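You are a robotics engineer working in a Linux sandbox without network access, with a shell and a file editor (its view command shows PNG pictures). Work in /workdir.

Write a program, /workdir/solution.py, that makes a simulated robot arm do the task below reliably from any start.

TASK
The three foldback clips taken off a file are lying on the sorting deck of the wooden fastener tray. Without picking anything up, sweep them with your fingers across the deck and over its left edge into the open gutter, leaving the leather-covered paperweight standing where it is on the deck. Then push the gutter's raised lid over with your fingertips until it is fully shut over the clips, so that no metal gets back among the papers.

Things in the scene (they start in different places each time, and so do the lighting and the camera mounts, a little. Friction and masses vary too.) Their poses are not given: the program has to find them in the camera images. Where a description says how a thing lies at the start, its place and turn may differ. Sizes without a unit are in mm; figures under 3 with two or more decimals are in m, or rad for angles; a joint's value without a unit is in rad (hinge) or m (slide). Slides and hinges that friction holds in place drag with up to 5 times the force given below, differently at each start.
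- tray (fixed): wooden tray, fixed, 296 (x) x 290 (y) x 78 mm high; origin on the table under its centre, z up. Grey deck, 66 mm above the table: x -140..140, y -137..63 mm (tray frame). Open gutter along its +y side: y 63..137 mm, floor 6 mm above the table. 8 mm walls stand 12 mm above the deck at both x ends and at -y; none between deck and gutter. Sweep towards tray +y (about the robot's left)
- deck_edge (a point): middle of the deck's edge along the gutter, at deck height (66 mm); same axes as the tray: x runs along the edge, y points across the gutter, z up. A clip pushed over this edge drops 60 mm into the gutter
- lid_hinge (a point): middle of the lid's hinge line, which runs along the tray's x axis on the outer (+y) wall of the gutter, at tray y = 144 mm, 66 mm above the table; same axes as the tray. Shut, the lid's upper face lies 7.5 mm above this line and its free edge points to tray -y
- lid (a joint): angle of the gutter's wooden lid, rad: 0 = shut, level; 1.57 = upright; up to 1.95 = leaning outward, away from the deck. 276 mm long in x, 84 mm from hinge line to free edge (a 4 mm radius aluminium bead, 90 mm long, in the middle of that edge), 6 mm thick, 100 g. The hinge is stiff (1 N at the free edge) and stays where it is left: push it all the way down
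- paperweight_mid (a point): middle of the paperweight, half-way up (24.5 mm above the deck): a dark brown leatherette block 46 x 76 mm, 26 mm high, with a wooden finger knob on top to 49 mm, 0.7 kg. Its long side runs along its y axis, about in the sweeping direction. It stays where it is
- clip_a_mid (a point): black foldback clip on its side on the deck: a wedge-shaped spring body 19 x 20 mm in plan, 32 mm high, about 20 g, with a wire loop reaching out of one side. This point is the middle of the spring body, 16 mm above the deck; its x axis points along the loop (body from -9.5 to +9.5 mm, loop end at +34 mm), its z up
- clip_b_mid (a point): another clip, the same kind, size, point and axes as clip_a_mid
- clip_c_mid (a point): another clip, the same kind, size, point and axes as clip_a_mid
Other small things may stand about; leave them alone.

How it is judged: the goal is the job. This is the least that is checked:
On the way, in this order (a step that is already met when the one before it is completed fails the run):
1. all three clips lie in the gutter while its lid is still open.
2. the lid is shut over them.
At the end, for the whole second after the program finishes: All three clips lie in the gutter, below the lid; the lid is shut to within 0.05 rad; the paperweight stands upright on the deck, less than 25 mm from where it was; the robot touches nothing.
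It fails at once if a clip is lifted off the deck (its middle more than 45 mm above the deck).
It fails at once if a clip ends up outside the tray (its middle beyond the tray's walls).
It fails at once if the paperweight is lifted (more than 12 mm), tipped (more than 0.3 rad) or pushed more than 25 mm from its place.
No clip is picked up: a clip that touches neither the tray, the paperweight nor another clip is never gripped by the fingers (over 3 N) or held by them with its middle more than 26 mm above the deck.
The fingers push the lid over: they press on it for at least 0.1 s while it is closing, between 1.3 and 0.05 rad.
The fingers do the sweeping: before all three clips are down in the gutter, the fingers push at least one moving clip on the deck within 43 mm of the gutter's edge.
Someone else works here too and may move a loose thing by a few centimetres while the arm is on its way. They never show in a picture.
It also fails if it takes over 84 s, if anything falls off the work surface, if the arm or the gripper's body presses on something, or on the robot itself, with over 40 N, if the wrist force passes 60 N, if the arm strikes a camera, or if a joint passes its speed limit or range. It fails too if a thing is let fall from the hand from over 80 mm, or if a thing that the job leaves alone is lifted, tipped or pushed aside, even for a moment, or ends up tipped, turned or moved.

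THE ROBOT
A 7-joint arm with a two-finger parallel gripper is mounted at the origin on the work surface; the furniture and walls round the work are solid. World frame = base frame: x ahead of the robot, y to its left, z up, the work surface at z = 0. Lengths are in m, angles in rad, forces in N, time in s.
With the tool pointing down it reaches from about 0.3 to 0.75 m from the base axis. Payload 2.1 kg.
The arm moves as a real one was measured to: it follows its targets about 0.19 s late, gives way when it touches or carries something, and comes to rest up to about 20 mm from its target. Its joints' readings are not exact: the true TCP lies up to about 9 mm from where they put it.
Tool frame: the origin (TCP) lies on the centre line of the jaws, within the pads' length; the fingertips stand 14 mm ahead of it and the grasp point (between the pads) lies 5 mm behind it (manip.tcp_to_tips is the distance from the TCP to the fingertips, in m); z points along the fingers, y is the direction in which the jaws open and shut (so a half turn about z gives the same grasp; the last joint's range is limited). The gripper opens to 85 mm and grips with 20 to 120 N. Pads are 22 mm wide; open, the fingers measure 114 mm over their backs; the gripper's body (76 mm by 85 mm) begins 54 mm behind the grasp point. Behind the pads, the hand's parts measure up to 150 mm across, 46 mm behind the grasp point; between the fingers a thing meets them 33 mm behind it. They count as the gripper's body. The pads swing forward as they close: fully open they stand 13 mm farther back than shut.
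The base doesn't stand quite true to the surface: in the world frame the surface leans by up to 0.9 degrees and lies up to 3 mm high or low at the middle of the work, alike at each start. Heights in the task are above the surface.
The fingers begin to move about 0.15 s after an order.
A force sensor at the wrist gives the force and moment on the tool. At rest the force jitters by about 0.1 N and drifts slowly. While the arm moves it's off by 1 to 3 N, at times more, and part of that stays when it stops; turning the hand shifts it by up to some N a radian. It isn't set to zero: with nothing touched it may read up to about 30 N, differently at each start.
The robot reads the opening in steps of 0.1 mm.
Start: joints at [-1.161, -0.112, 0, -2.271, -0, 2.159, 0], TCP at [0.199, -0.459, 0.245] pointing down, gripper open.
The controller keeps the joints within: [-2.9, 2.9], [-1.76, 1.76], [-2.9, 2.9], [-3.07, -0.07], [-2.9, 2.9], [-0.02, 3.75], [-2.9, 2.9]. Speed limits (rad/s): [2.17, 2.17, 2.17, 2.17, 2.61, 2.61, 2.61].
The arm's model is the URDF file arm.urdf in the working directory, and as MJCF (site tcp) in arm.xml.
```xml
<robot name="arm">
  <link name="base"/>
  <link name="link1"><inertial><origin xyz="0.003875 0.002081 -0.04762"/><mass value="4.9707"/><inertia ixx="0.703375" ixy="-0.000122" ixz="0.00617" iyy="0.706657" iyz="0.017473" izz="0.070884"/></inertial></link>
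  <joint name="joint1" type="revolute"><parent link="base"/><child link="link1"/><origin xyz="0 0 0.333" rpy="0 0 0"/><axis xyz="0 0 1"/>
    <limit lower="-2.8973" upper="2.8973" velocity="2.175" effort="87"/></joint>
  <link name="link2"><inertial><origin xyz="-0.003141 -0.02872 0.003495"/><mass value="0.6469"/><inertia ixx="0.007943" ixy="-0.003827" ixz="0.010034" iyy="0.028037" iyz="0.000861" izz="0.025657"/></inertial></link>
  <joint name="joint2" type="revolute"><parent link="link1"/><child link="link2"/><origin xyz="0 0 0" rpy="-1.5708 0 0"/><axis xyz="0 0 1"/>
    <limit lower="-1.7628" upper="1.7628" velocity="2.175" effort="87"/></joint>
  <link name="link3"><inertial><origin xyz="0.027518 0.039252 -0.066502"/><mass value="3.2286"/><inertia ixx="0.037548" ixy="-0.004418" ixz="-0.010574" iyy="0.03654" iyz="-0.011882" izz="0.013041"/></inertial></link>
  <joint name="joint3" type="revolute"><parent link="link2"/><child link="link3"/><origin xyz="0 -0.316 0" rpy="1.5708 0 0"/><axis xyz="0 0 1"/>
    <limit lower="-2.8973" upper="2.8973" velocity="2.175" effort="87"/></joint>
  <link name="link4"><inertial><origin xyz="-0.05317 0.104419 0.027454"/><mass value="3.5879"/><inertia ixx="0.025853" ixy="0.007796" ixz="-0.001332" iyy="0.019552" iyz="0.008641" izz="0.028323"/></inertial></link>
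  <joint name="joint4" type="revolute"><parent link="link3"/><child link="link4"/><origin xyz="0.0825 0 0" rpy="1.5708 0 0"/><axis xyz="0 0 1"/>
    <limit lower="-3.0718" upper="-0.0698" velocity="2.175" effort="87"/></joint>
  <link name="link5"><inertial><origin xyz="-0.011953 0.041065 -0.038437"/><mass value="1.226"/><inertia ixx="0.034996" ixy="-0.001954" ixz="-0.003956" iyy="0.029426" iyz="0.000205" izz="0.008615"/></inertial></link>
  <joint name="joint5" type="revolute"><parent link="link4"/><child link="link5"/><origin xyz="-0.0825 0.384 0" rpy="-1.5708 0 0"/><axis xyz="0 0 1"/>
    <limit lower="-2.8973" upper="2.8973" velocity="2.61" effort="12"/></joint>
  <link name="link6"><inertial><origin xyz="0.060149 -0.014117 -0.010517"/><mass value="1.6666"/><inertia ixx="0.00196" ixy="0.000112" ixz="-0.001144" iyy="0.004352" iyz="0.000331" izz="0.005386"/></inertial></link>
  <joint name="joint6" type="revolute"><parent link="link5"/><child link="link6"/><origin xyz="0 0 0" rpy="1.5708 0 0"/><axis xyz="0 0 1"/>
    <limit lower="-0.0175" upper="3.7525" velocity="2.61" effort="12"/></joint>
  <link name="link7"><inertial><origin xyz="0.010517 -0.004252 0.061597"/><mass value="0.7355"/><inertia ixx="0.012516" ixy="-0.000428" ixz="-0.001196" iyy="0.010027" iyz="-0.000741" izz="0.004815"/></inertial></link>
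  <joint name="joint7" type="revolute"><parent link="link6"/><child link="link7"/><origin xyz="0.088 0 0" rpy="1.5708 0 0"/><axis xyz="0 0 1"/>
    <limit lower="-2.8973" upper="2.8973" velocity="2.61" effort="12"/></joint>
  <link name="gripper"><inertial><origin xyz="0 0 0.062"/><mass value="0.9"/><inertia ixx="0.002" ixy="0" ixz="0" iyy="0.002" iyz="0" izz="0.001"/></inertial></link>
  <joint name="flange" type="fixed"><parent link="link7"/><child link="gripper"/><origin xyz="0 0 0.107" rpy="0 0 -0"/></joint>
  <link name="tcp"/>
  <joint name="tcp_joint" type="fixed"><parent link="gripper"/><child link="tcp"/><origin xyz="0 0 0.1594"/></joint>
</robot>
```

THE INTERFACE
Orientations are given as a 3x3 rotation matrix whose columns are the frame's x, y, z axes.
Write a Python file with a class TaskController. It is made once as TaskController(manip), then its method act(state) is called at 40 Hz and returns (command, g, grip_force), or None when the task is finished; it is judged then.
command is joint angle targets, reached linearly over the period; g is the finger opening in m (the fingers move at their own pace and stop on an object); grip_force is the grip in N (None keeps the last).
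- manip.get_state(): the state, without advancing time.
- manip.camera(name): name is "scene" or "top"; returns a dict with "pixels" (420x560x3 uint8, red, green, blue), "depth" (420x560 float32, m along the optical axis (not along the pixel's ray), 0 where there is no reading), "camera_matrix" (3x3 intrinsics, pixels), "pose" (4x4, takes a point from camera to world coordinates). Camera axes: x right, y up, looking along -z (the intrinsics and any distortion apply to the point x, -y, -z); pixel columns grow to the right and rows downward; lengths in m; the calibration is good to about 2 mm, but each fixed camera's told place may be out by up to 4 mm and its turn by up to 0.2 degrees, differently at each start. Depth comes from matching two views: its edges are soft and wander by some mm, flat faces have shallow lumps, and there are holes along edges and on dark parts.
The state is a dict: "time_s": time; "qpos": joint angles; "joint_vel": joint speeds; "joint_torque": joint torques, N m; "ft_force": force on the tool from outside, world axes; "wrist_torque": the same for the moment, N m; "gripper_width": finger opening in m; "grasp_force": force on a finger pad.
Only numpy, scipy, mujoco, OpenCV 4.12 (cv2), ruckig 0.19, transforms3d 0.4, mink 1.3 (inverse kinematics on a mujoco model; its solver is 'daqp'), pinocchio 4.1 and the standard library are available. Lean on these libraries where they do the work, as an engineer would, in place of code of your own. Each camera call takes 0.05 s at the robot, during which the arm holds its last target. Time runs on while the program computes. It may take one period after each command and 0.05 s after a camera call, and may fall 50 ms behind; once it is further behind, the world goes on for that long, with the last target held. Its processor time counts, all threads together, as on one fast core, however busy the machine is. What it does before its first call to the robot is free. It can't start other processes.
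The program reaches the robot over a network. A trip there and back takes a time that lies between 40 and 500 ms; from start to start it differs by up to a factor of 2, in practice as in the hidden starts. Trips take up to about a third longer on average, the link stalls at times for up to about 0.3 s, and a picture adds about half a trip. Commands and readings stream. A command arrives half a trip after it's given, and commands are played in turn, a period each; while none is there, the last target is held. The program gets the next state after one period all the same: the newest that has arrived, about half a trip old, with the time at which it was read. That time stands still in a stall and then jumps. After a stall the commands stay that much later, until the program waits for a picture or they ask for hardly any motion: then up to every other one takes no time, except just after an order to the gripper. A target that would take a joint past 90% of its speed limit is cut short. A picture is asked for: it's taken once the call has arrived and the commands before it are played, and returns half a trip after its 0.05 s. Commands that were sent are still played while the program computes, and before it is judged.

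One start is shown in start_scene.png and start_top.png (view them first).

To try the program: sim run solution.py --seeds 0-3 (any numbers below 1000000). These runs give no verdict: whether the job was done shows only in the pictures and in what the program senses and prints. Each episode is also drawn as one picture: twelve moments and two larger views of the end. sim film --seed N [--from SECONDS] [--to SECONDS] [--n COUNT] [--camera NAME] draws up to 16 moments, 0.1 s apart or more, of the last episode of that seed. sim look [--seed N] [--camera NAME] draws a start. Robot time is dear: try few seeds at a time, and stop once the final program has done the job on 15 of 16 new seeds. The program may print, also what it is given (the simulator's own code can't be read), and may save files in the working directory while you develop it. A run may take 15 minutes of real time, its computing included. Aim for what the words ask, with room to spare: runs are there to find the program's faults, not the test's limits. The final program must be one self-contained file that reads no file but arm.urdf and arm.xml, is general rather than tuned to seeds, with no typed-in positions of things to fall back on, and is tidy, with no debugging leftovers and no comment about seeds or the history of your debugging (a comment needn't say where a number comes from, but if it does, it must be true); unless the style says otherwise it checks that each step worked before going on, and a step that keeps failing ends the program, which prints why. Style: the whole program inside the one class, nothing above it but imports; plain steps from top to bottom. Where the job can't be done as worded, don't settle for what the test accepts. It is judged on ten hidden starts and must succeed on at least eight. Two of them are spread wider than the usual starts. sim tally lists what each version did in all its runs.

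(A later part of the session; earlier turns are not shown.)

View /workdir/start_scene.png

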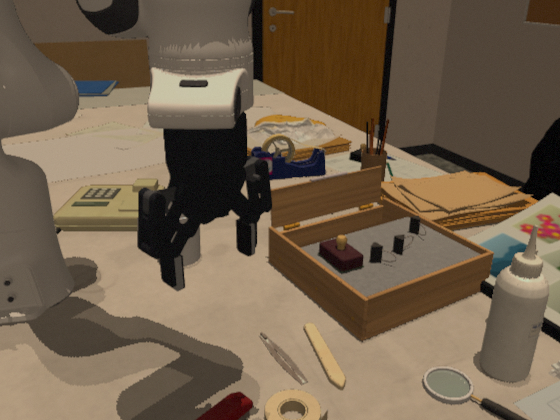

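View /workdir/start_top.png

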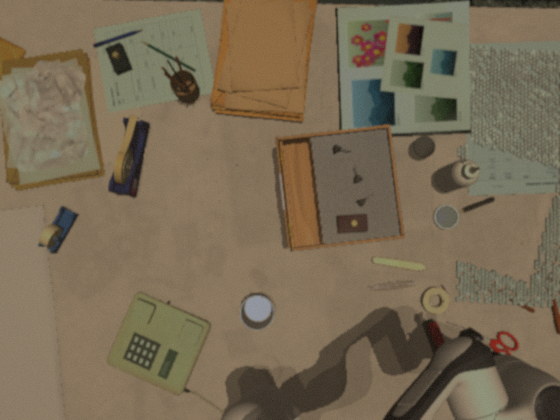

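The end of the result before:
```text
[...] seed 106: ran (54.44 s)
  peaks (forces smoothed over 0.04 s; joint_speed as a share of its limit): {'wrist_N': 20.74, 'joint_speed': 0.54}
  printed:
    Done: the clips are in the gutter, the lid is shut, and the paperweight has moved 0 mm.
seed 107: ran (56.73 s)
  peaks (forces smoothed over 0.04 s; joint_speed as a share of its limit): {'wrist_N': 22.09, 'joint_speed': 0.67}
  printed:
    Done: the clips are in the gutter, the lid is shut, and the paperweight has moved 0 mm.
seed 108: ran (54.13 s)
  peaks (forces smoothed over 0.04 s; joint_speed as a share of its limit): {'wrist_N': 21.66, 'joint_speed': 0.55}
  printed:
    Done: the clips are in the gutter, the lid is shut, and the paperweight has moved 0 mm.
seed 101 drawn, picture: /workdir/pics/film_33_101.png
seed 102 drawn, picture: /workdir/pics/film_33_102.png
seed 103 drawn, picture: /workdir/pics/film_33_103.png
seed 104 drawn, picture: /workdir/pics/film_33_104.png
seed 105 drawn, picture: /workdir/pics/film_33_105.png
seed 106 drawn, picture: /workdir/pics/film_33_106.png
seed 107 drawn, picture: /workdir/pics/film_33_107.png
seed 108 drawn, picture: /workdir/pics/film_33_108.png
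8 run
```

```bash
cd /workdir; sim film --seed 105 --from 0 --to 60 --n 16 --camera scene
```

View /workdir/pics/film_33_105.png

```text
picture: /workdir/pics/part_1_105.png
```

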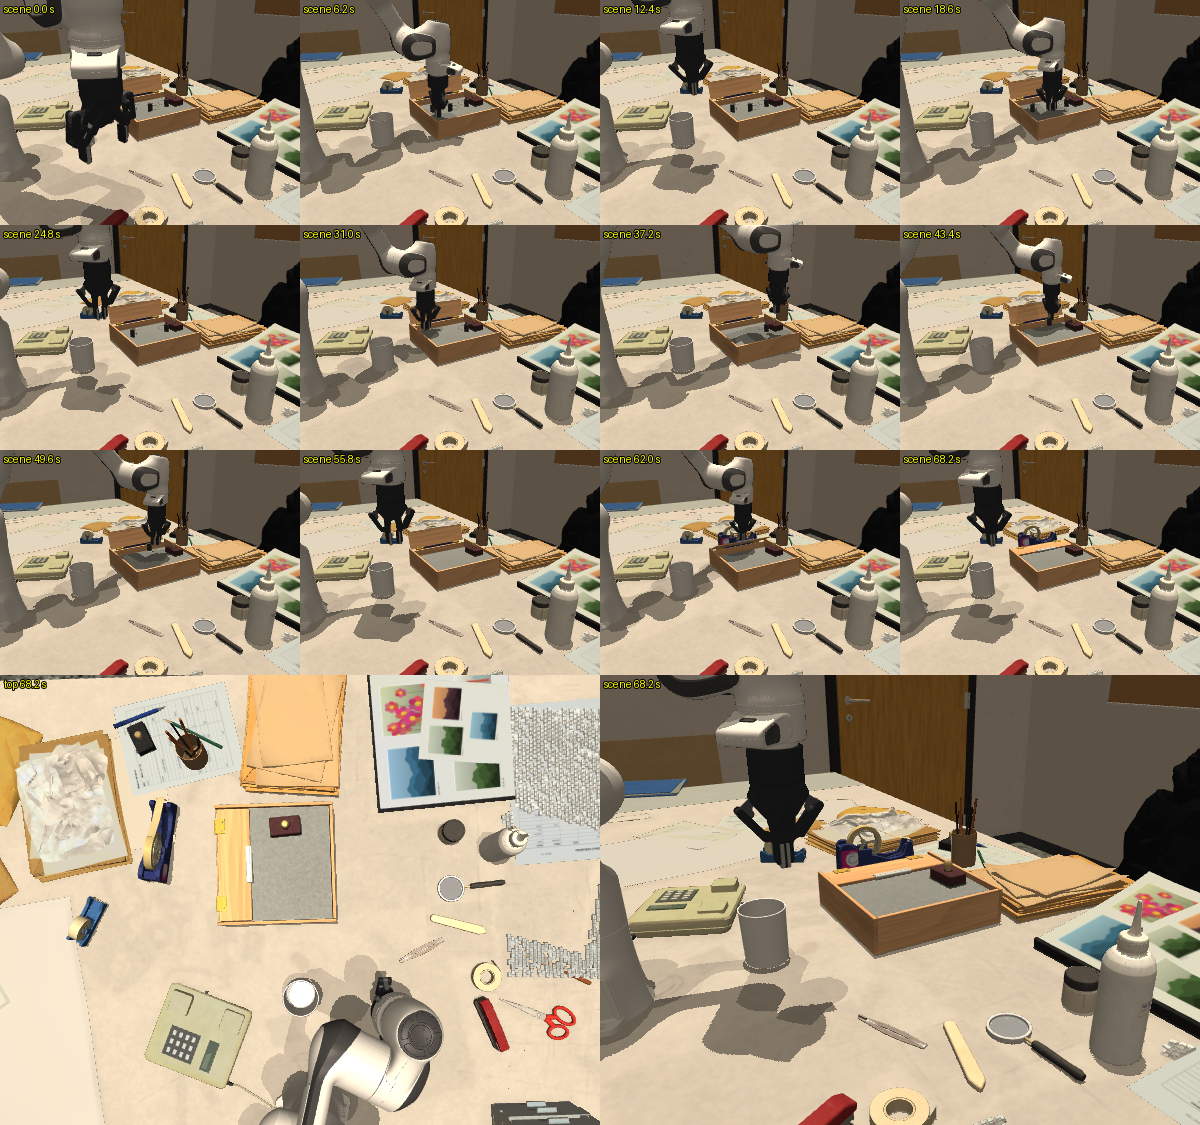

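```bash
cd /workdir; sim film --seed 105 --from 35 --to 57 --n 12 --camera top; sim run solution.py --seeds 109-116
```

```bash
cd /workdir; ls -t pics | head -12; cat solution.py
```

```text
picture: /workdir/pics/part_2_105.png
seed 109: ran (56.0 s)
  peaks (forces smoothed over 0.04 s; joint_speed as a share of its limit): {'wrist_N': 23.74, 'joint_speed': 0.55}
  printed:
    Done: the clips are in the gutter, the lid is shut, and the paperweight has moved 0 mm.
seed 110: ran (55.24 s)
  peaks (forces smoothed over 0.04 s; joint_speed as a share of its limit): {'wrist_N': 20.9, 'joint_speed': 0.61}
  printed:
    Done: the clips are in the gutter, the lid is shut, and the paperweight has moved 0 mm.
seed 111: ran (58.08 s)
  peaks (forces smoothed over 0.04 s; joint_speed as a share of its limit): {'wrist_N': 23.59, 'joint_speed': 0.55}
  printed:
    Something on the deck has moved; looking again.
    Done: the clips are in the gutter, the lid is shut, and the paperweight has moved 1 mm.
seed 112: ran (58.43 s)
  peaks (forces smoothed over 0.04 s; joint_speed as a share of its limit): {'wrist_N': 24.52, 'joint_speed': 0.6}
  printed:
    Done: the clips are in the gutter, the lid is shut, and the paperweight has moved 0 mm.
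seed 113: ran (56.9 s)
  peaks (forces smoothed over 0.04 s; joint_speed as a share of its limit): {'wrist_N': 23.72, 'joint_speed': 0.62}
  printed:
    Done: the clips are in the gutter, the lid is shut, and the paperweight has moved 0 mm.
seed 114: ran (55.2 s)
  peaks (forces smoothed over 0.04 s; joint_speed as a share of its limit): {'wrist_N': 22.42, 'joint_speed': 0.54}
  printed:
    Done: the clips are in the gutter, the lid is shut, and the paperweight has moved 0 mm.
seed 115: ran (55.97 s)
  peaks (forces smoothed over 0.04 s; joint_speed as a share of its limit): {'wrist_N': 20.14, 'joint_speed': 0.67}
  printed:
    Done: the clips are in the gutter, the lid is shut, and the paperweight has moved 0 mm.
seed 116: ran (55.63 s)
  peaks (forces smoothed over 0.04 s; joint_speed as a share of its limit): {'wrist_N': 23.29, 'joint_speed': 0.56}
  printed:
    Done: the clips are in the gutter, the lid is shut, and the paperweight has moved 0 mm.
seed 109 drawn, picture: /workdir/pics/film_41_109.png
seed 110 drawn, picture: /workdir/pics/film_41_110.png
seed 111 drawn, picture: /workdir/pics/film_41_111.png
seed 112 drawn, picture: /workdir/pics/film_41_112.png
seed 113 drawn, picture: /workdir/pics/film_41_113.png
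seed 114 drawn, picture: /workdir/pics/film_41_114.png
seed 115 drawn, picture: /workdir/pics/film_41_115.png
seed 116 drawn, picture: /workdir/pics/film_41_116.png
8 run
```

```text
film_41_116.png
film_41_115.png
film_41_114.png
film_41_113.png
film_41_112.png
film_41_111.png
film_41_110.png
film_41_109.png
part_2_105.png
part_1_105.png
film_33_108.png
film_33_107.png
import collections
import itertools

import cv2
import mink
import mujoco
import numpy as np
import ruckig
from scipy import ndimage, optimize


class TaskController:
    """Sweeps three clips into the tray's gutter, then pushes the lid shut.

    Places are fingertip places in the deck frame: the tray's axes, with the
    origin over the tray's centre at deck height. Every step that moves the arm
    is a generator that yields one joint command per control period.
    """

    class Failed(Exception):
        """A step could not be done; the message says why."""

    PERIOD = 0.025
    LAST_SWEEP_START, LAST_LID_START = 62.0, 73.0  # a sweep or a push of the lid takes about 11 s

    # The tray and the things on it.
    DECK_HEIGHT = 0.066
    SIDE_X, REAR_Y, EDGE_Y, HINGE_Y = 0.140, -0.137, 0.063, 0.144
    WALL_HEIGHT, LID_FACE = 0.012, 0.0075
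    WEIGHT_HALF, WEIGHT_HEIGHT = np.array([0.023, 0.038]), 0.026
    CLIP_RADIUS, CLIP_MIDDLE, CLIP_REACH = 0.011, 0.016, 0.036

    # The fingers. A pusher's turn is that of the hand from the stroke's
    # direction. The fork holds a clip between two fingertips; the narrower
    # blade, the back of the shut fingers, is for tight places.
    PAD_HALF_WIDTH, TIP_THICKNESS = 0.011, 0.012
    Pusher = collections.namedtuple("Pusher", "opening turn half_width half_depth cost")
    FORK = Pusher(0.014, 0.0, 0.021, 0.011, 0.0)
    BLADE = Pusher(0.0, np.pi / 2, 0.0125, 0.014, 0.006)
    Stroke = collections.namedtuple("Stroke", "score pusher heading start end")
    JAWS_ALONG_X, JAWS_ALONG_Y = np.pi / 2, 0.0
    TRAVEL_Z, SWEEP_Z = 0.105, 0.006

    # The arm's servo and friction, fitted to a recording of free motion.
    JOINT_STIFFNESS = np.diag([40.0, 30, 50, 25, 35, 25, 10])
    JOINT_DAMPING = np.diag([4.0, 6, 5, 5, 3, 2, 1])
    FLANGE_STIFFNESS = np.diag([400.0, 400, 400, 15, 15, 15])
    FLANGE_DAMPING = np.diag([37.0, 37, 37, 2, 2, 2])
    FRICTION = np.array([0.68, 1.1, 0.0, 0.98, 0.0, 0.87, 0.46])
    HOLDING_TORQUE = np.array([0.0, -1.6, 0.0, 0.9, 0.0, 0.0, 0.0])

    # Plan views of the tray: 1 mm a pixel, columns along x, rows along y.
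    MAP_X, MAP_Y = np.meshgrid(np.arange(-160, 161) / 1000, np.arange(-160, 251) / 1000)

    def __init__(self, manip):
        cv2.setNumThreads(1)
        self.manip = manip
        self.model = mujoco.MjModel.from_xml_path("arm.xml")
        self.sensed = mink.Configuration(self.model)
        self.planned = mink.Configuration(self.model)
        self.hand_task = mink.FrameTask("tcp", "site", 1.0, 1.0)
        self.elbow_task = mink.PostureTask(self.model, [0, 0, 1, 0, 0, 0, 0])
        self.elbow_task.set_target(np.zeros(7))
        self.joint_limits = [mink.ConfigurationLimit(self.model)]
        self.tray = np.eye(4)  # deck frame to world, as the top camera sees it
        self.arm_error = np.zeros(3)  # arm's reading less camera's, in the deck frame
        self.deck_tolerance = 0.018  # how far from its expected height the deck may be felt
        self.trim = np.zeros(3)
        self.forces = collections.deque(maxlen=4)
        self.opening = 0.0
        self.place, self.yaw = None, None  # the planned fingertip place and turn of the hand
        self.steps = self.job()

    def act(self, state):
        self.state = state
        self.sensed.update(np.asarray(state["qpos"]))
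        self.forces.append(np.asarray(state["ft_force"]))
        try:
            return next(self.steps), self.opening, 20.0
        except StopIteration:
            return None

    # ------------------------------------------------------------------ the job

    def job(self):
        self.find_start()
        try:
            self.find_tray()
            self.survey()
            weight_at_first = self.weight_place
            yield from self.feel_corner()
            yield from self.clear_deck()
            yield from self.shut_lid()
            shift = 1000 * np.linalg.norm(self.weight_place - weight_at_first)
            print(f"Done: the clips are in the gutter, the lid is shut, and the paperweight has moved {shift:.0f} mm.")
        except self.Failed as reason:
            print(f"Stopped: {reason}.")
            if self.place[2] < self.TRAVEL_Z - 0.001:
                yield from self.rise()

    def feel_corner(self):
        """Touch the deck and two walls to tie the arm's readings to the camera's.

        The side wall sets the aim of every stroke, so it is felt with the pads'
        rigid edge: the fingers' backs give when pressed.
        """
        for _ in range(3):
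            corners = [np.array([side * (self.SIDE_X - 0.030), self.REAR_Y + 0.028]) for side in (-1, 1)]
            spot = max(corners, key=lambda corner: min(self.room(corner), 0.025))
            side = np.sign(spot[0])
            self.opening = 0.0
            yield from self.travel(spot, self.JAWS_ALONG_Y)
            deck = yield from self.land()
            if deck is not None:
                above = np.append(spot, deck[2] + 0.004)
                yield from self.back_off(above)
                side_wall = yield from self.touch([side, 0, 0])
                yield from self.back_off(above)
                rear_wall = yield from self.touch([0, -1, 0])
                yield from self.move(above)
                if side_wall is not None and rear_wall is not None:
                    error = np.array([side_wall[0] - side * (self.SIDE_X - self.PAD_HALF_WIDTH),
                                      rear_wall[1] - (self.REAR_Y + self.TIP_THICKNESS), deck[2]])
                    if np.abs(error).max() < 0.018:
                        self.arm_error += error
                        self.place = self.place - error
                        self.deck_tolerance = 0.010
                        yield from self.stand_clear()
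                        return
            print("The corner was not felt where expected; looking again.")
            yield from self.stand_clear()
            self.survey()
        raise self.Failed("the tray's corner was not felt where the camera saw it")

    def clear_deck(self):
        """Look, push one clip, and look again, until the deck is clear."""
        self.survey()
        empty_gutter = self.gutter_shade()
        doubted = False  # never twice running, so that a shadow cannot hold up the work
        while self.clips:
            if self.state["time_s"] > self.LAST_SWEEP_START:
                raise self.Failed(f"time is short and {len(self.clips)} clip(s) are still on the deck")
            side_view = self.manip.camera("scene")
            stroke = self.plan_stroke()
            self.opening = stroke.pusher.opening
            yield from self.travel(stroke.start, stroke.heading + stroke.pusher.turn)
            doubted = not doubted and self.things_moved(side_view)
            if doubted:
                print("Something on the deck has moved; looking again.")
            else:
                yield from self.sweep(stroke)
            yield from self.stand_clear()
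            self.survey()
        if np.sum(self.gutter_shade() < 0.65 * empty_gutter) < 300:
            raise self.Failed("the deck is clear but the clips are not seen in the gutter")

    def sweep(self, stroke):
        """One stroke. It is broken off if anything heavier than a clip is in the way."""
        deck = yield from self.land()
        if deck is None:
            print("Something lay under the fingers; looking again.")
            return
        height = deck[2] + self.SWEEP_Z
        yield from self.back_off(np.append(stroke.start, height))
        blocked = yield from self.move(np.append(stroke.end, height), speed=0.07, force_limit=2.5)
        if blocked:
            print("The stroke met resistance; looking again.")
            back = stroke.start - stroke.end
            yield from self.move(self.place + 0.005 * np.append(back / np.linalg.norm(back), 0))
        if stroke.pusher is self.FORK:
            self.opening += 0.005  # so that no clip can stay wedged between the fingers
        yield from self.wait(0.3)

    def shut_lid(self):
        """Push the lid over, and push again if it is not both felt and seen to be shut."""
        while self.state["time_s"] < self.LAST_LID_START:
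            felt_shut = yield from self.push_lid(self.lid_lane())
            yield from self.stand_clear()
            self.survey()
            if felt_shut and self.lid_angle() < 0.05:
                return
            print("The lid is not shut yet.")
        raise self.Failed("the lid would not shut in the time left")

    def push_lid(self, x):
        """Reach behind the lid, carry it round its hinge and press it. True if it lies flat."""
        radius = 0.062

        def arc(share):
            angle = np.pi / 2 * (1 - share)
            y = self.HINGE_Y - radius * np.cos(angle) + self.LID_FACE * np.sin(angle)
            z = radius * np.sin(angle) + self.LID_FACE * np.cos(angle)
            return np.array([x, y + self.PAD_HALF_WIDTH, z]), self.yaw

        self.opening = 0.0
        behind = np.array([x, self.HINGE_Y + 0.060, radius])  # clear of the lid at its widest
        yield from self.travel(behind[:2], self.JAWS_ALONG_X)
        if (yield from self.move(behind, speed=0.06, force_limit=6.0)):
            return False
        free_force = self.force()
        if (yield from self.move(arc(0)[0], speed=0.06, force_limit=25.0)):
            return False
        yield from self.follow(arc, radius * np.pi / 2, 0.05, 25.0, free_force)
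        pressed = yield from self.move(self.place - [0, 0, 0.045], speed=0.025, force_limit=18.0,
                                       free_force=free_force)
        return pressed and self.fingertips()[2] < self.LID_FACE + 0.005

    # ----------------------------------------------------------------- planning

    def plan_stroke(self):
        """The best stroke into the gutter or, failing that, into a freer lane."""
        pushers = (self.FORK, self.BLADE)
        strokes = [self.rate_stroke(clip, pusher, heading, (self.EDGE_Y + 0.012 - clip[1]) / np.sin(heading))
                   for clip, pusher, heading
                   in itertools.product(self.clips, pushers, np.radians(np.arange(50, 131, 5)))]
        if not any(strokes):
            for clip, pusher, heading in itertools.product(self.clips, pushers, np.radians(np.arange(0, 360, 15))):
                shift = 0.04 * np.array([np.cos(heading), np.sin(heading)])
                gain = self.lane_room(clip + shift) - self.lane_room(clip)
                stroke = self.rate_stroke(clip, pusher, heading, 0.02) if gain > 0.003 else None
                strokes.append(stroke and stroke._replace(score=stroke.score + gain))
        if not any(strokes):
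            raise self.Failed("no clip can be pushed without striking the paperweight or a wall")
        return max(filter(None, strokes), key=lambda stroke: stroke.score)

    def rate_stroke(self, clip, pusher, heading, length):
        """The best stroke that ends `length` past the clip's place, or None if none is safe."""
        ahead = np.array([np.cos(heading), np.sin(heading)])
        left = np.array([-ahead[1], ahead[0]])
        others = [other for other in self.clips if other is not clip]
        track = clip + np.linspace(0, length + 0.02, 20)[:, None] * ahead
        clip_room = self.fixed_room(track) - self.CLIP_RADIUS
        if clip_room.min() < min(clip_room[0], 0.003) - 0.001:
            return None
        outline = np.array([u * pusher.half_width * left + v * pusher.half_depth * ahead
                            for u in (-1, -0.5, 0, 0.5, 1) for v in (-1, 0, 1)])
        offsets = np.arange(-3, 4) * 0.002
        run_ups = pusher.half_depth + np.arange(0.016, 0.047, 0.005)
        starts = clip + offsets[:, None, None] * left - run_ups[None, :, None] * ahead
        ends = clip + offsets[:, None, None] * left + length * ahead + np.zeros_like(starts)
        paths = np.linspace(starts, ends, 12)
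        path_room = self.fixed_room(paths[..., None, :] + outline).min(axis=(0, 3))
        landing_room = self.room(starts[..., None, :] + outline).min(axis=2)
        crowding = sum(np.maximum(0, 0.035 - np.linalg.norm(paths - other, axis=-1).min(axis=0)) for other in others)
        score = (np.minimum(path_room, 0.012) + np.minimum(landing_room, 0.008) - pusher.cost
                 + 0.04 * run_ups - 90 * offsets[:, None] ** 2 - 0.3 * crowding - 0.006 * abs(ahead[0]))
        score[(path_room < 0.003) | (landing_room < 0.001)] = -np.inf
        best = np.unravel_index(score.argmax(), score.shape)
        if np.isinf(score[best]):
            return None
        return self.Stroke(score[best], pusher, heading, starts[best], ends[best])

    def weight_distance(self, points):
        """Signed distance, in plan, from the paperweight's outline."""
        out = np.abs((points - self.weight_place) @ self.weight_axes) - self.WEIGHT_HALF
        return np.linalg.norm(np.maximum(out, 0), axis=-1) + np.minimum(out.max(axis=-1), 0)

    def fixed_room(self, points):
        """Distance to the nearest thing that must not be struck: a wall or the paperweight."""
        walls = np.minimum(self.SIDE_X - np.abs(points[..., 0]), points[..., 1] - self.REAR_Y)
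        return np.minimum(walls, self.weight_distance(points))

    def room(self, points):
        """Distance to the nearest thing on the deck, clips and their loops included."""
        cells = [(points[..., 1] - self.MAP_Y[0, 0]) * 1000, (points[..., 0] - self.MAP_X[0, 0]) * 1000]
        clips = ndimage.map_coordinates(self.clip_distance, np.reshape(cells, (2, -1)), order=0, mode="nearest")
        return np.minimum(self.fixed_room(points), clips.reshape(points.shape[:-1]))

    def lane_room(self, clip):
        """How freely a straight stroke from behind this place would reach the gutter."""
        lane = np.linspace(clip - [0, 0.035], [clip[0], self.EDGE_Y], 20)
        beside = abs(clip[0] - self.weight_place[0])
        return min(self.fixed_room(lane).min(), 0.03) + 0.2 * min(beside, 0.05)

    def lid_lane(self):
        """Where along the lid to reach behind it: near its middle, clear of tall things."""
        def tallest(x):
            behind = (np.abs(self.MAP_X - x) < 0.03) & (self.MAP_Y > self.HINGE_Y + 0.052) & (self.MAP_Y < 0.23)
            return np.percentile(self.plan_view(self.heights, 0.05)[behind], 98)

        return min(np.arange(-4, 5) * 0.025, key=lambda x: max(tallest(x), 0.04) + 0.02 * abs(x))

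    # ------------------------------------------------------------------- seeing

    def photograph(self):
        """Average two top pictures into colours and world heights, pixel by pixel."""
        shots = [self.manip.camera("top") for _ in range(2)]
        self.top = shots[0]
        self.colours = np.mean([shot["pixels"] for shot in shots], axis=0, dtype=np.float32)
< truncated lines 302-356 >
...tray[:3, 3] = np.append(corner + (np.array(at) + 44) * cell, self.DECK_HEIGHT)
        self.tray[2, 3] = np.percentile(self.plan_view(self.world_heights, 0)[self.on_deck(0.02)], 42)
        for _ in range(2):
            self.fit_deck_outline()
        self.place = (np.linalg.inv(self.tray) @ tray_before @ np.append(self.place, 1))[:3]
        self.yaw -= np.arctan2(self.tray[1, 0], self.tray[0, 0])

    def fit_deck_outline(self):
        """Shift and turn the deck frame onto the edges where grey meets wood."""
        camera = np.linalg.solve(self.tray, self.top["pose"][:, 3])[:2]
        wood = self.woodiness(self.colours)
        project = self.projection(self.top, self.tray)
        across = np.arange(-14, 15) / 1000
        along_x, along_y = np.linspace(-0.12, 0.12, 40), np.linspace(-0.12, 0.045, 30)
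        sides = [((1, 0), self.SIDE_X, True), ((-1, 0), self.SIDE_X, True),
                 ((0, -1), -self.REAR_Y, True), ((0, 1), self.EDGE_Y, False)]
        rows, gaps = [], []
        for normal, distance, walled in sides:
            normal = np.array(normal)
            # Seen from outside, a wall's top hides its foot.
            z = self.WALL_HEIGHT if walled and camera @ normal > distance else 0.0
            points = distance * normal + (np.outer(along_y, [0, 1]) if normal[0] else np.outer(along_x, [1, 0]))
            pixels = (points[:, None] + across[:, None] * normal) @ project[:, :2].T + z * project[:, 2] + project[:, 3]
            profiles = ndimage.map_coordinates(wood, [pixels[..., 1] / pixels[..., 2], pixels[..., 0] / pixels[..., 2]],
                                               order=1)
            gaps.extend(across[ndimage.gaussian_filter(profiles, (1, 1.5), order=(0, 1)).argmax(axis=1)])
            rows.extend([*normal, normal[1] * x - normal[0] * y] for x, y in points)
        rows, gaps = np.array(rows), np.array(gaps)
        fit = optimize.least_squares(lambda shift: rows @ shift - gaps, np.zeros(3), jac=lambda _: rows.copy(),
                                     loss="soft_l1", f_scale=0.001, gtol=1e-12)
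        if np.median(np.abs(fit.fun)) > 0.004:
            raise self.Failed("the deck's outline does not fit the picture")
        self.tray[:2, 3] += self.tray[:2, :2] @ fit.x[:2]
        self.tray[:2, :2] = self.tray[:2, :2] @ self.rotation(fit.x[2])

    def survey(self):
        """Find the paperweight and the clips that are on the deck now."""
        self.photograph()
        self.heights = self.world_heights - np.float32(self.tray[2, 3])
        if np.mean(self.plan_view(self.heights, 0)[self.on_deck(0.01)] > 0.1) > 0.02:
            raise self.Failed("the deck is hidden from the top camera")
        self.find_weight()
        self.find_clips()

    def find_weight(self):
        colours = self.plan_view(self.colours, self.WEIGHT_HEIGHT)
        redness = (colours[..., 0] + colours[..., 2] - 2 * colours[..., 1]) / (colours.sum(axis=-1) + 1)
        redness = cv2.GaussianBlur(redness - np.median(redness[self.on_deck(0.01)]), (0, 0), 1.5)
        red = (redness > 0.4 * np.percentile(redness[self.on_deck(0)], 98)) & self.on_deck(-0.005)
        outlines, _ = cv2.findContours(red.astype(np.uint8), cv2.RETR_EXTERNAL, cv2.CHAIN_APPROX_NONE)
        outline = max(outlines, key=cv2.contourArea, default=None)
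        if outline is None or not 2200 < cv2.contourArea(outline) < 5000:
            raise self.Failed("the paperweight was not found on the deck")
        moments = cv2.moments(cv2.convexHull(outline))
        long_axis = 0.5 * np.arctan2(2 * moments["mu11"], moments["mu20"] - moments["mu02"])
        self.weight_axes = self.rotation(long_axis - np.pi / 2)
        self.weight_place = (np.array([moments["m10"], moments["m01"]]) / moments["m00"] / 1000
                             + [self.MAP_X[0, 0], self.MAP_Y[0, 0]])

    def find_clips(self):
        """A clip is darker than the deck round it, is not wood, and stands up from it."""
        places = np.stack([self.MAP_X, self.MAP_Y], axis=-1)
        free = self.on_deck(0.001) & (self.weight_distance(places) > 0.004)
        colours = self.plan_view(self.colours, self.CLIP_MIDDLE)
        grey = cv2.GaussianBlur(colours.mean(axis=-1), (0, 0), 0.8)
        ground = cv2.morphologyEx(cv2.GaussianBlur(grey, (0, 0), 2), cv2.MORPH_CLOSE, np.ones((41, 41), np.uint8))
        wood = self.woodiness(colours)
        darkness = np.clip(1 - grey / (ground + 1e-3), 0, 0.6) * free * (wood < np.median(wood[free]) + 0.09)
        heights = self.plan_view(self.heights, self.CLIP_MIDDLE)
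        heights -= np.minimum(np.median(heights[:, np.abs(self.MAP_X[0]) < self.SIDE_X], axis=1, keepdims=True), 0.003)
        evidence = np.clip((darkness - 0.15) / 0.35, 0, 1) * np.clip((heights - 0.003) / 0.012, 0, 1)
        evidence[heights > 0.06] = 0
        peaks = cv2.GaussianBlur(evidence, (0, 0), 4)
        self.clips = []
        taken = np.zeros_like(free)
        while peaks.max() > 0.25 and len(self.clips) < 3:
            clip = places[np.unravel_index(peaks.argmax(), peaks.shape)]
            near = np.linalg.norm(places - clip, axis=-1) < 0.014
            clip = np.average(places[near], axis=0, weights=evidence[near])
            distance = np.linalg.norm(places - clip, axis=-1)
            peaks[distance < 0.019] = 0
            taken |= (distance < self.CLIP_RADIUS) | ((distance < self.CLIP_REACH + 0.003) & (darkness > 0.11))
            self.clips.append(clip)
        self.clip_distance = cv2.distanceTransform((~taken).astype(np.uint8), cv2.DIST_L2, 5) / 1000

    def things_moved(self, before):
        """Whether a clip or the paperweight has shifted since the scene picture `before`."""
        pictures = [np.log(cv2.GaussianBlur(shot["pixels"].mean(axis=-1, dtype=np.float32), (0, 0), 0.7) + 5)
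                    for shot in (before, self.manip.camera("scene"))]
        project, search = self.projection(before, self.tray), 4
        for place, half_width in [(clip, 0.022) for clip in self.clips] + [(self.weight_place, 0.050)]:
            u, v, depth = project @ [*place, self.CLIP_MIDDLE, 1]
            size = np.round(np.array([2 * half_width, 0.055]) * before["camera_matrix"][0, 0] / depth).astype(int)
            then = cv2.getRectSubPix(pictures[0], size.tolist(), (u / depth, v / depth))
            now = cv2.getRectSubPix(pictures[1], (size + 2 * search).tolist(), (u / depth, v / depth))
            _, likeness, _, at = cv2.minMaxLoc(cv2.matchTemplate(now, then, cv2.TM_CCOEFF_NORMED))
            if likeness < 0.68 or np.abs(np.array(at) - search).max() > 1:
                return True
        return False

    def gutter_shade(self):
        """The brightness of each square millimetre of the gutter's opening."""
        gutter = (np.abs(self.MAP_X) < self.SIDE_X) & (self.MAP_Y > self.EDGE_Y) & (self.MAP_Y < self.HINGE_Y)
        return self.plan_view(self.colours, 0)[gutter].mean(axis=-1)

    def lid_angle(self):
        """The lid's angle from the height of its face; pi/2 if the gutter lies open."""
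        heights = self.plan_view(self.heights, self.LID_FACE)
        middle = np.abs(self.MAP_X) < 0.12
        face = np.median(heights[middle & (np.abs(self.MAP_Y - (self.HINGE_Y - 0.060)) < 0.008)])
        deck = np.median(heights[middle & (np.abs(self.MAP_Y - (self.EDGE_Y - 0.020)) < 0.008)])
        return np.arctan2(face - deck - self.LID_FACE, 0.060) if face > -0.02 else np.pi / 2

    # ------------------------------------------------------------------- moving

    def find_start(self):
        hand = self.sensed.get_transform_frame_to_world("tcp", "site").rotation().as_matrix()
        self.yaw = np.arctan2(hand[1, 0], hand[0, 0])
        self.take_hold()

    def take_hold(self):
        """Plan on from where the fingertips are, which eases off any contact."""
        self.place = self.fingertips()
        self.planned.update(self.sensed.q)
        self.solve_joints()
        self.joint_speed = np.zeros(7)
        self.recent = collections.deque([self.world_tips(self.planned)] * 22, maxlen=22)

    def world_tips(self, configuration):
        hand = configuration.get_transform_frame_to_world("tcp", "site")
        return hand.apply(np.array([0, 0, self.manip.tcp_to_tips]))

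    def fingertips(self):
        return self.tray[:3, :3].T @ (self.world_tips(self.sensed) - self.tray[:3, 3]) - self.arm_error

    def force(self):
        return np.mean(self.forces, axis=0)

    def solve_joints(self):
        """Joint angles for the planned place and yaw, with the fingers pointing down."""
        tcp = self.tray[:3, :3] @ (self.place + self.arm_error + [0, 0, self.manip.tcp_to_tips]) + self.tray[:3, 3]
        yaw = self.yaw + np.arctan2(self.tray[1, 0], self.tray[0, 0])
        pose = mink.SE3.from_rotation_and_translation(mink.SO3.from_rpy_radians(np.pi, 0, yaw), tcp)
        self.hand_task.set_target(pose)
        for _ in range(2):
            step = mink.solve_ik(self.planned, [self.hand_task, self.elbow_task], 1.0, "daqp", 1e-8,
                                 limits=self.joint_limits)
            self.planned.integrate_inplace(step, 1.0)

    def command(self):
        """The joint target that makes the soft, sticky arm follow the plan."""
        before = self.planned.q
        self.solve_joints()
        joints, data = self.planned.q, self.planned.data
        speed = (joints - before) / self.PERIOD
        acceleration = (speed - self.joint_speed) / self.PERIOD
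        self.joint_speed = speed

        # The readings are late by a varying time, so the error is taken to the
        # nearest of the places planned 0.15 to 0.55 s ago.
        tips = self.world_tips(self.planned)
        self.recent.append(tips)
        errors = np.array(self.recent)[:-6] - self.world_tips(self.sensed)
        error = errors[np.linalg.norm(errors, axis=1).argmin()]
        travel = self.recent[-7] - self.recent[0]
        if np.linalg.norm(travel) > 0.004:
            error -= travel * (travel @ error) / (travel @ travel)
        # The trim learns only in slow motion: at rest it would wind up against sticking joints.
        if 0.004 < np.linalg.norm(travel) < 0.06:
            self.trim = np.clip(self.trim + 1.5 * self.PERIOD * np.clip(error, -0.003, 0.003), -0.008, 0.008)

        hand = self.model.body("gripper").id
        flange, at_tips = np.zeros((6, 7)), np.zeros((6, 7))
        mujoco.mj_jacBody(self.model, data, flange[:3], flange[3:], hand)
        mujoco.mj_jac(self.model, data, at_tips[:3], at_tips[3:], tips, hand)
        inertial = np.zeros(7)
        mujoco.mj_crb(self.model, data)
        mujoco.mj_mulM(self.model, data, inertial, acceleration)
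        stiffness = self.JOINT_STIFFNESS + flange.T @ self.FLANGE_STIFFNESS @ flange
        damping = self.JOINT_DAMPING + flange.T @ self.FLANGE_DAMPING @ flange
        torque = damping @ speed + inertial + self.FRICTION * np.tanh(speed / 0.005) + self.HOLDING_TORQUE
        correction = self.trim + 0.5 * np.clip(error, -0.005, 0.005)
        return (joints + np.linalg.solve(stiffness, torque)
                + np.linalg.lstsq(at_tips, np.append(correction, np.zeros(3)), rcond=None)[0])

    def wait(self, seconds):
        for _ in range(round(seconds / self.PERIOD)):
            yield self.command()

    def follow(self, path, length, speed, force_limit, free_force=None):
        """Follow path(0..1) -> (place, yaw). Returns True if a contact stopped it."""
        if length < 1e-5:
            return False
        free_force = self.force() if free_force is None else free_force
        profile, trajectory = ruckig.InputParameter(1), ruckig.Trajectory(1)
        profile.target_position = [length]
        profile.max_velocity, profile.max_acceleration, profile.max_jerk = [speed], [max(0.3, 2.5 * speed)], [6.0]
        ruckig.Ruckig(1).calculate(profile, trajectory)
        for time in np.arange(self.PERIOD, trajectory.duration + self.PERIOD, self.PERIOD):
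            if np.linalg.norm(self.force() - free_force) > force_limit:
                self.take_hold()
                return True
            self.place, self.yaw = path(trajectory.at_time(min(time, trajectory.duration))[0][0] / length)
            yield self.command()
        return False

    def move(self, place, yaw=None, speed=0.1, force_limit=np.inf, free_force=None):
        """Move in a straight line. Returns True if a contact stopped it."""
        start, start_yaw = self.place, self.yaw
        shift, turn = place - start, 0.0 if yaw is None else yaw - start_yaw
        length = max(np.linalg.norm(shift), 0.3 * abs(turn))
        return (yield from self.follow(lambda share: (start + share * shift, start_yaw + share * turn),
                                       length, speed, force_limit, free_force))

    def touch(self, direction):
        """Creep along `direction`. Returns where the fingertips met something, or None."""
        met = yield from self.move(self.place + 0.055 * np.array(direction), speed=0.025, force_limit=4.0)
        return self.place if met else None

    def back_off(self, place):
        """Leave a contact, and wait until the readings show that it has been left."""
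        contact = self.place
        yield from self.move(place)
        for _ in range(30):
            if np.linalg.norm(self.fingertips() - contact) > 0.6 * np.linalg.norm(place - contact):
                break
            yield self.command()
        yield from self.wait(0.15)

    def land(self):
        """Lower the fingertips onto the deck. Returns where they met it, or None."""
        for height, speed, force_limit in ((0.055, 0.15, 10.0), (0.014, 0.06, 5.0)):
            if (yield from self.move(np.append(self.place[:2], height), speed=speed, force_limit=force_limit)):
                return None
        deck = yield from self.touch([0, 0, -1])
        return deck if deck is not None and abs(deck[2]) < self.deck_tolerance else None

    def rise(self):
        yield from self.move(np.append(self.place[:2], self.TRAVEL_Z), speed=0.25)

    def travel(self, spot, yaw, height=TRAVEL_Z):
        """Cross to above a spot, with the half turn of the hand that suits the last joint."""
        world = self.tray[:2, :2] @ spot + self.tray[:2, 3]
        easy = np.arctan2(world[1], world[0]) - np.arctan2(self.tray[1, 0], self.tray[0, 0]) - 0.9
        yaw = easy + (yaw - easy + np.pi / 2) % np.pi - np.pi / 2
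        if (yield from self.move(np.append(spot, height), yaw, speed=0.4, force_limit=20.0)):
            raise self.Failed("the hand struck something on its way")

    def stand_clear(self):
        """Rise and draw back towards the base, out of the top camera's view of the tray."""
        yield from self.rise()
        bearing = np.arctan2(self.tray[1, 3], self.tray[0, 3]) - 0.6
        world = 0.31 * np.array([np.cos(bearing), np.sin(bearing)])
        yield from self.travel(self.tray[:2, :2].T @ (world - self.tray[:2, 3]), self.JAWS_ALONG_X, height=0.17)
        yield from self.wait(0.15)
```

```bash
cd /workdir; i=101; for T in 55.93 55.85 58.26 54.29 68.17 54.44 56.73 54.13 56.0 55.24 58.08 58.43 56.9 55.2 55.97 55.63; do a=$(python -c "print(round($T-11.4,1))"); sim film --seed $i --from $a --to $T --n 2 --camera top | awk '{print $2}'; i=$((i+1)); done > dev/parts.txt; sim film --seed 111 --from 0 --to 59 --n 16 --camera top
python - <<'E'
import cv2,numpy as np
ims=[cv2.imread(l.strip()) for l in open('dev/parts.txt')];print(ims[0].shape)
o=[]
for k,im in enumerate(ims):
    H,W=im.shape[:2];w=int(round(H*4/3))
    r=np.hstack([im[int(.18*H):int(.68*H),j*w+int(.27*w):j*w+int(.77*w)] for j in(0,1)]);r=cv2.resize(r,(640,240),interpolation=cv2.INTER_AREA);cv2.putText(r,str(101+k),(3,18),0,.6,(0,0,255),2);o.append(r)
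o+=[o[0]*0]*2
cv2.imwrite('dev/q.png',np.vstack([np.hstack(o[i:i+3]) for i in range(0,18,3)]))
E
sim tally
```

View /workdir/dev/q.png

View /workdir/pics/part_2_105.png

```text
picture: /workdir/pics/part_19_111.png
(450, 1200, 3)
version 1, dev/grab.py: 8 runs, on seeds 0-7; peak wrist force 0 N, highest fall 0 mm, largest shift of a thing to be left alone 0 mm
version 2, dev/track.py: 2 runs, on seeds 1-2; peak wrist force 3 N, highest fall 0 mm, largest shift of a thing to be left alone 0 mm
version 3, dev/logged.py: 3 runs, on seeds 0-2; peak wrist force 24 N, highest fall 26 mm, largest shift of a thing to be left alone 0 mm
version 4, dev/logged.py: 8 runs, on seeds 1-8; peak wrist force 26 N, highest fall 35 mm, largest shift of a thing to be left alone 0 mm
version 5, dev/f_weight.py: 1 runs, on seeds 3; peak wrist force 24 N, highest fall 18 mm, largest shift of a thing to be left alone 0 mm
version 6, dev/f_wall.py: 1 runs, on seeds 7; peak wrist force 22 N, highest fall 30 mm, largest shift of a thing to be left alone 1 mm
version 7, dev/f_miss.py: 1 runs, on seeds 4; peak wrist force 23 N, highest fall 52 mm, largest shift of a thing to be left alone 0 mm
version 8, dev/f_lid.py: 1 runs, on seeds 8; peak wrist force 23 N, highest fall 18 mm, largest shift of a thing to be left alone 0 mm
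version 9, solution.py as it stands: 16 runs, on seeds 101-116; peak wrist force 24 N, highest fall 42 mm, largest shift of a thing to be left alone 0 mm
```

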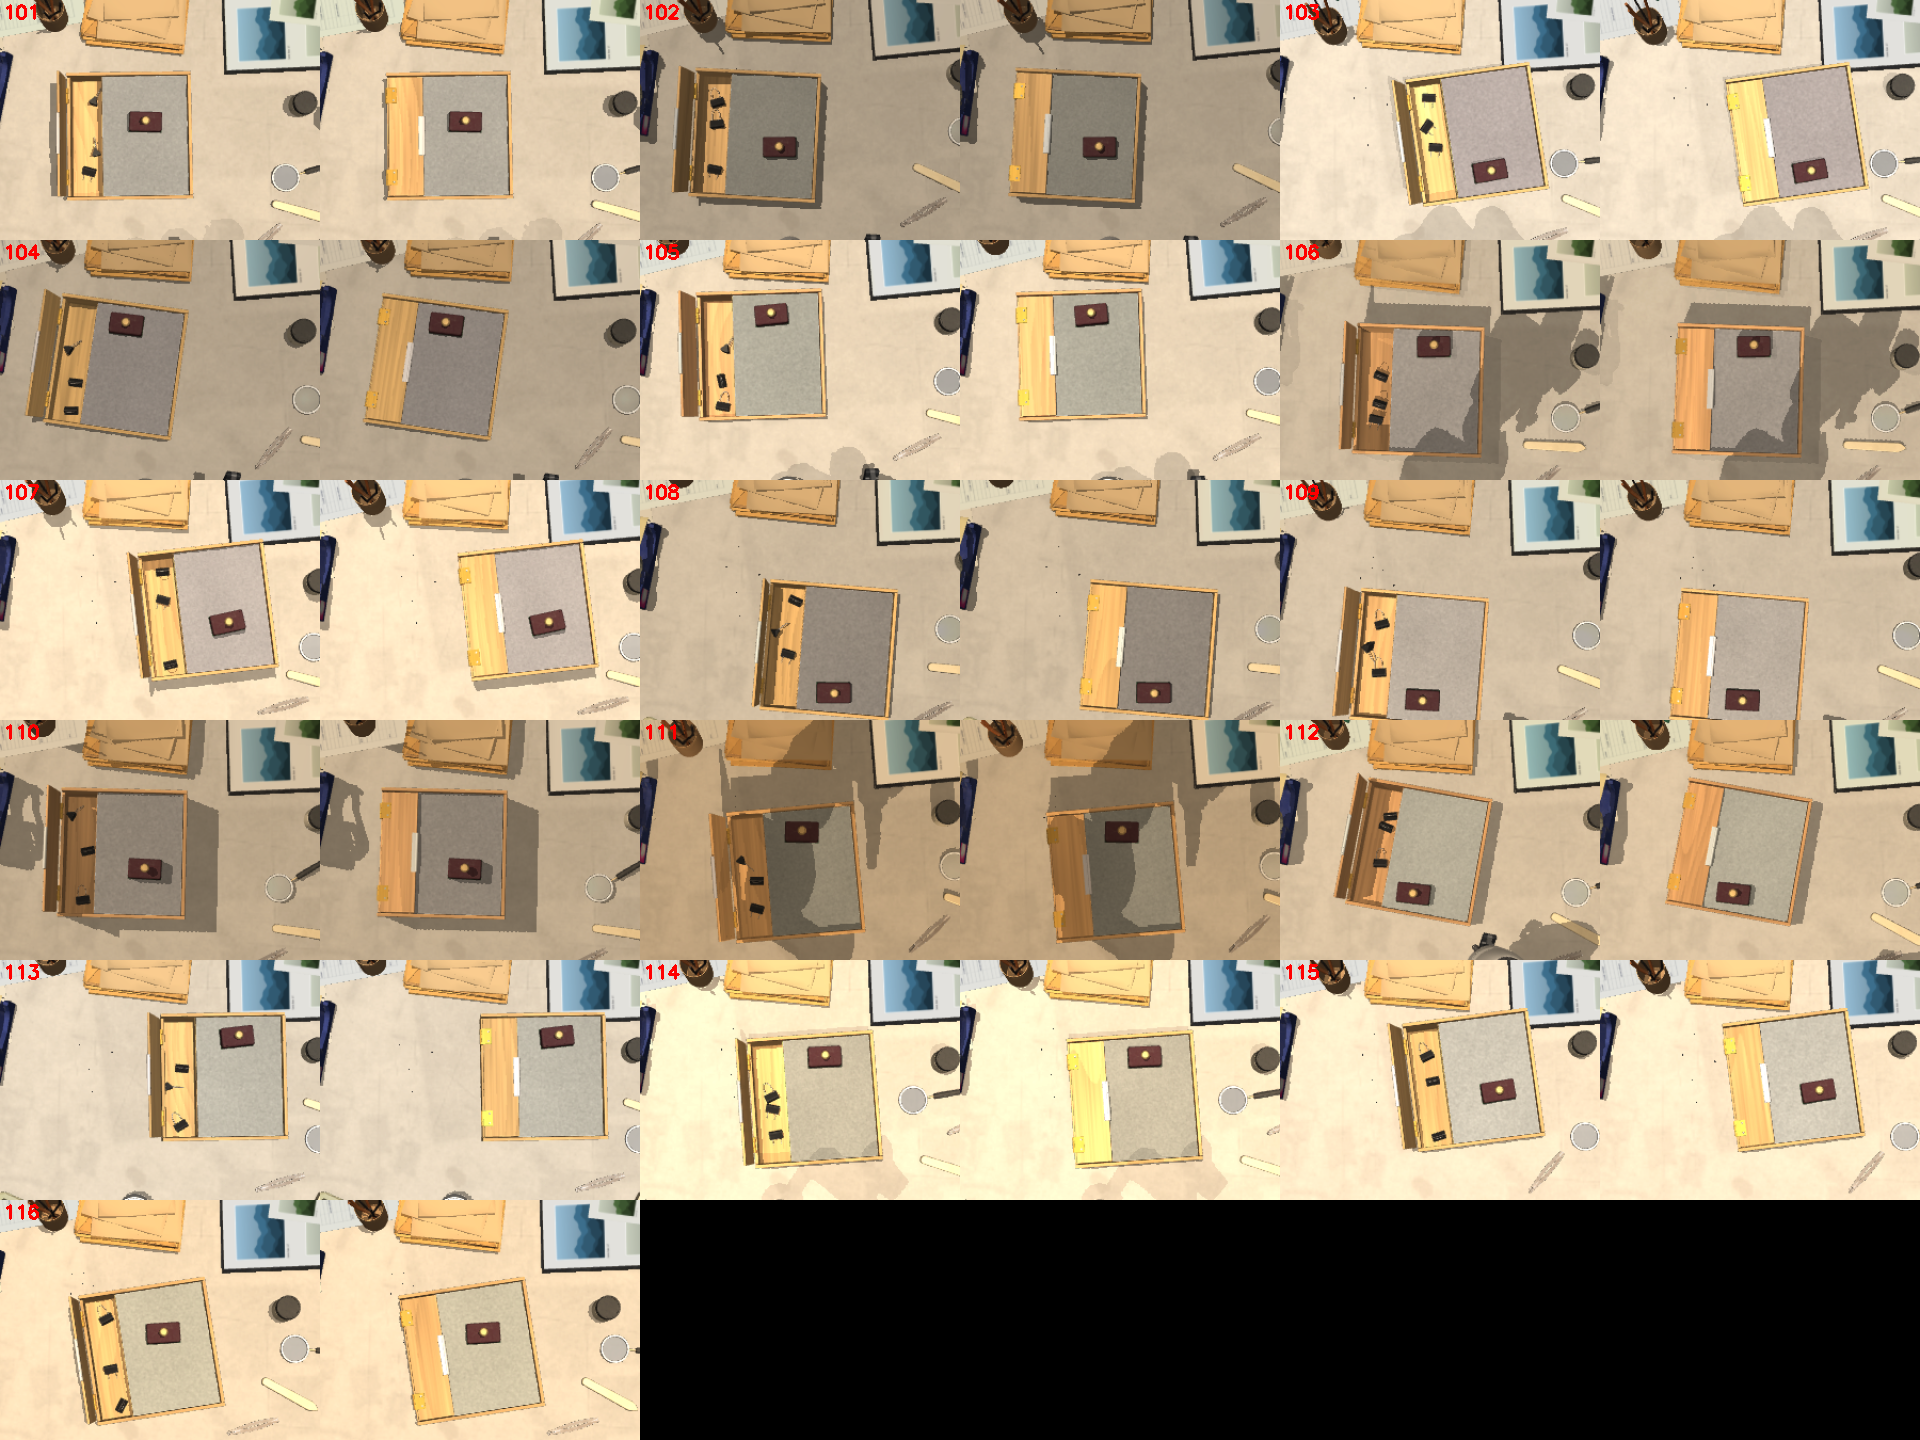

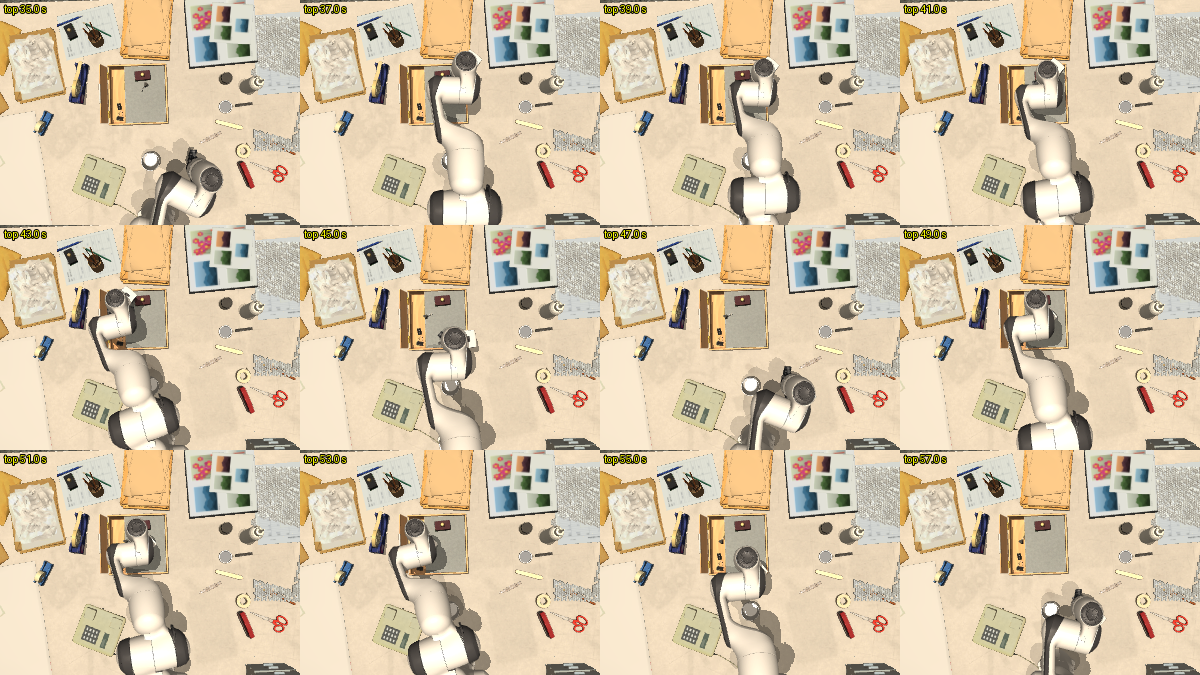

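View /workdir/pics/part_19_111.png

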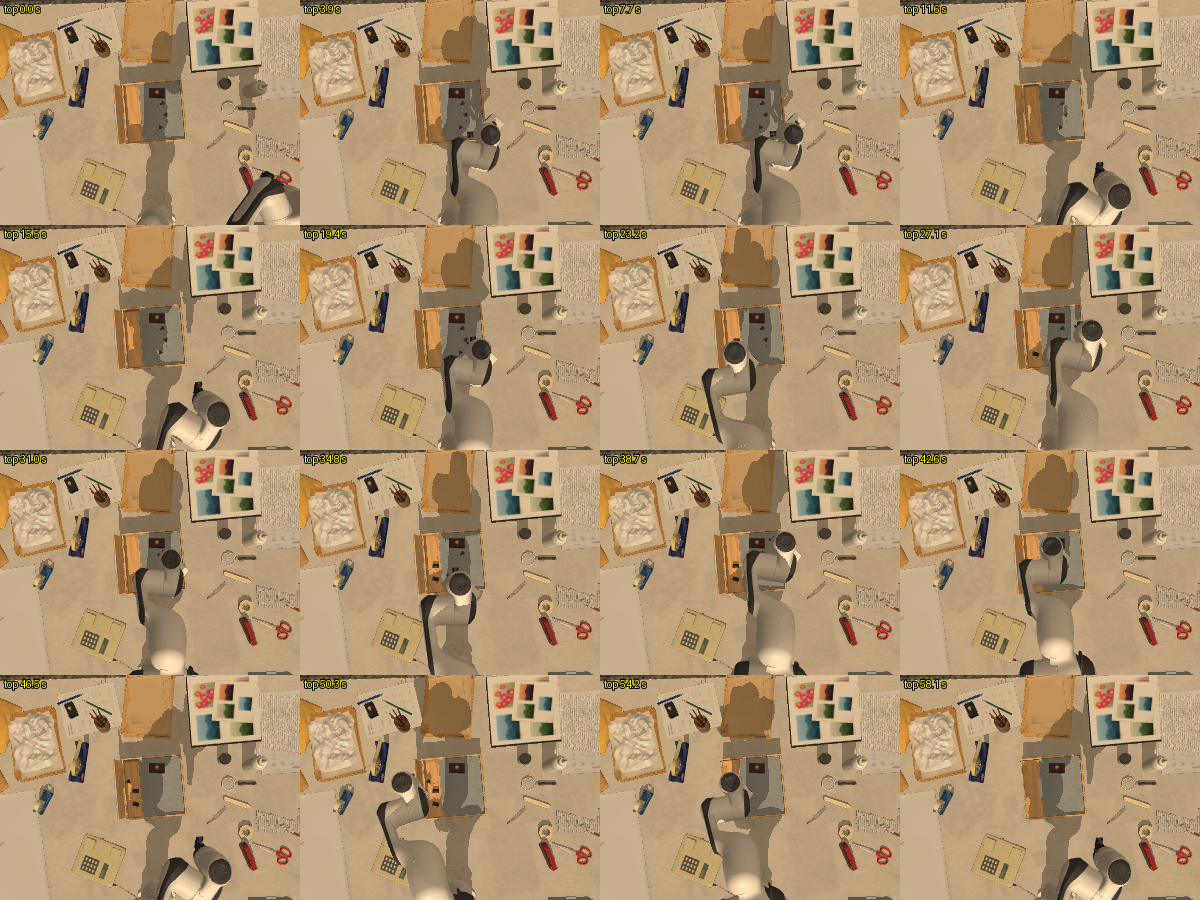

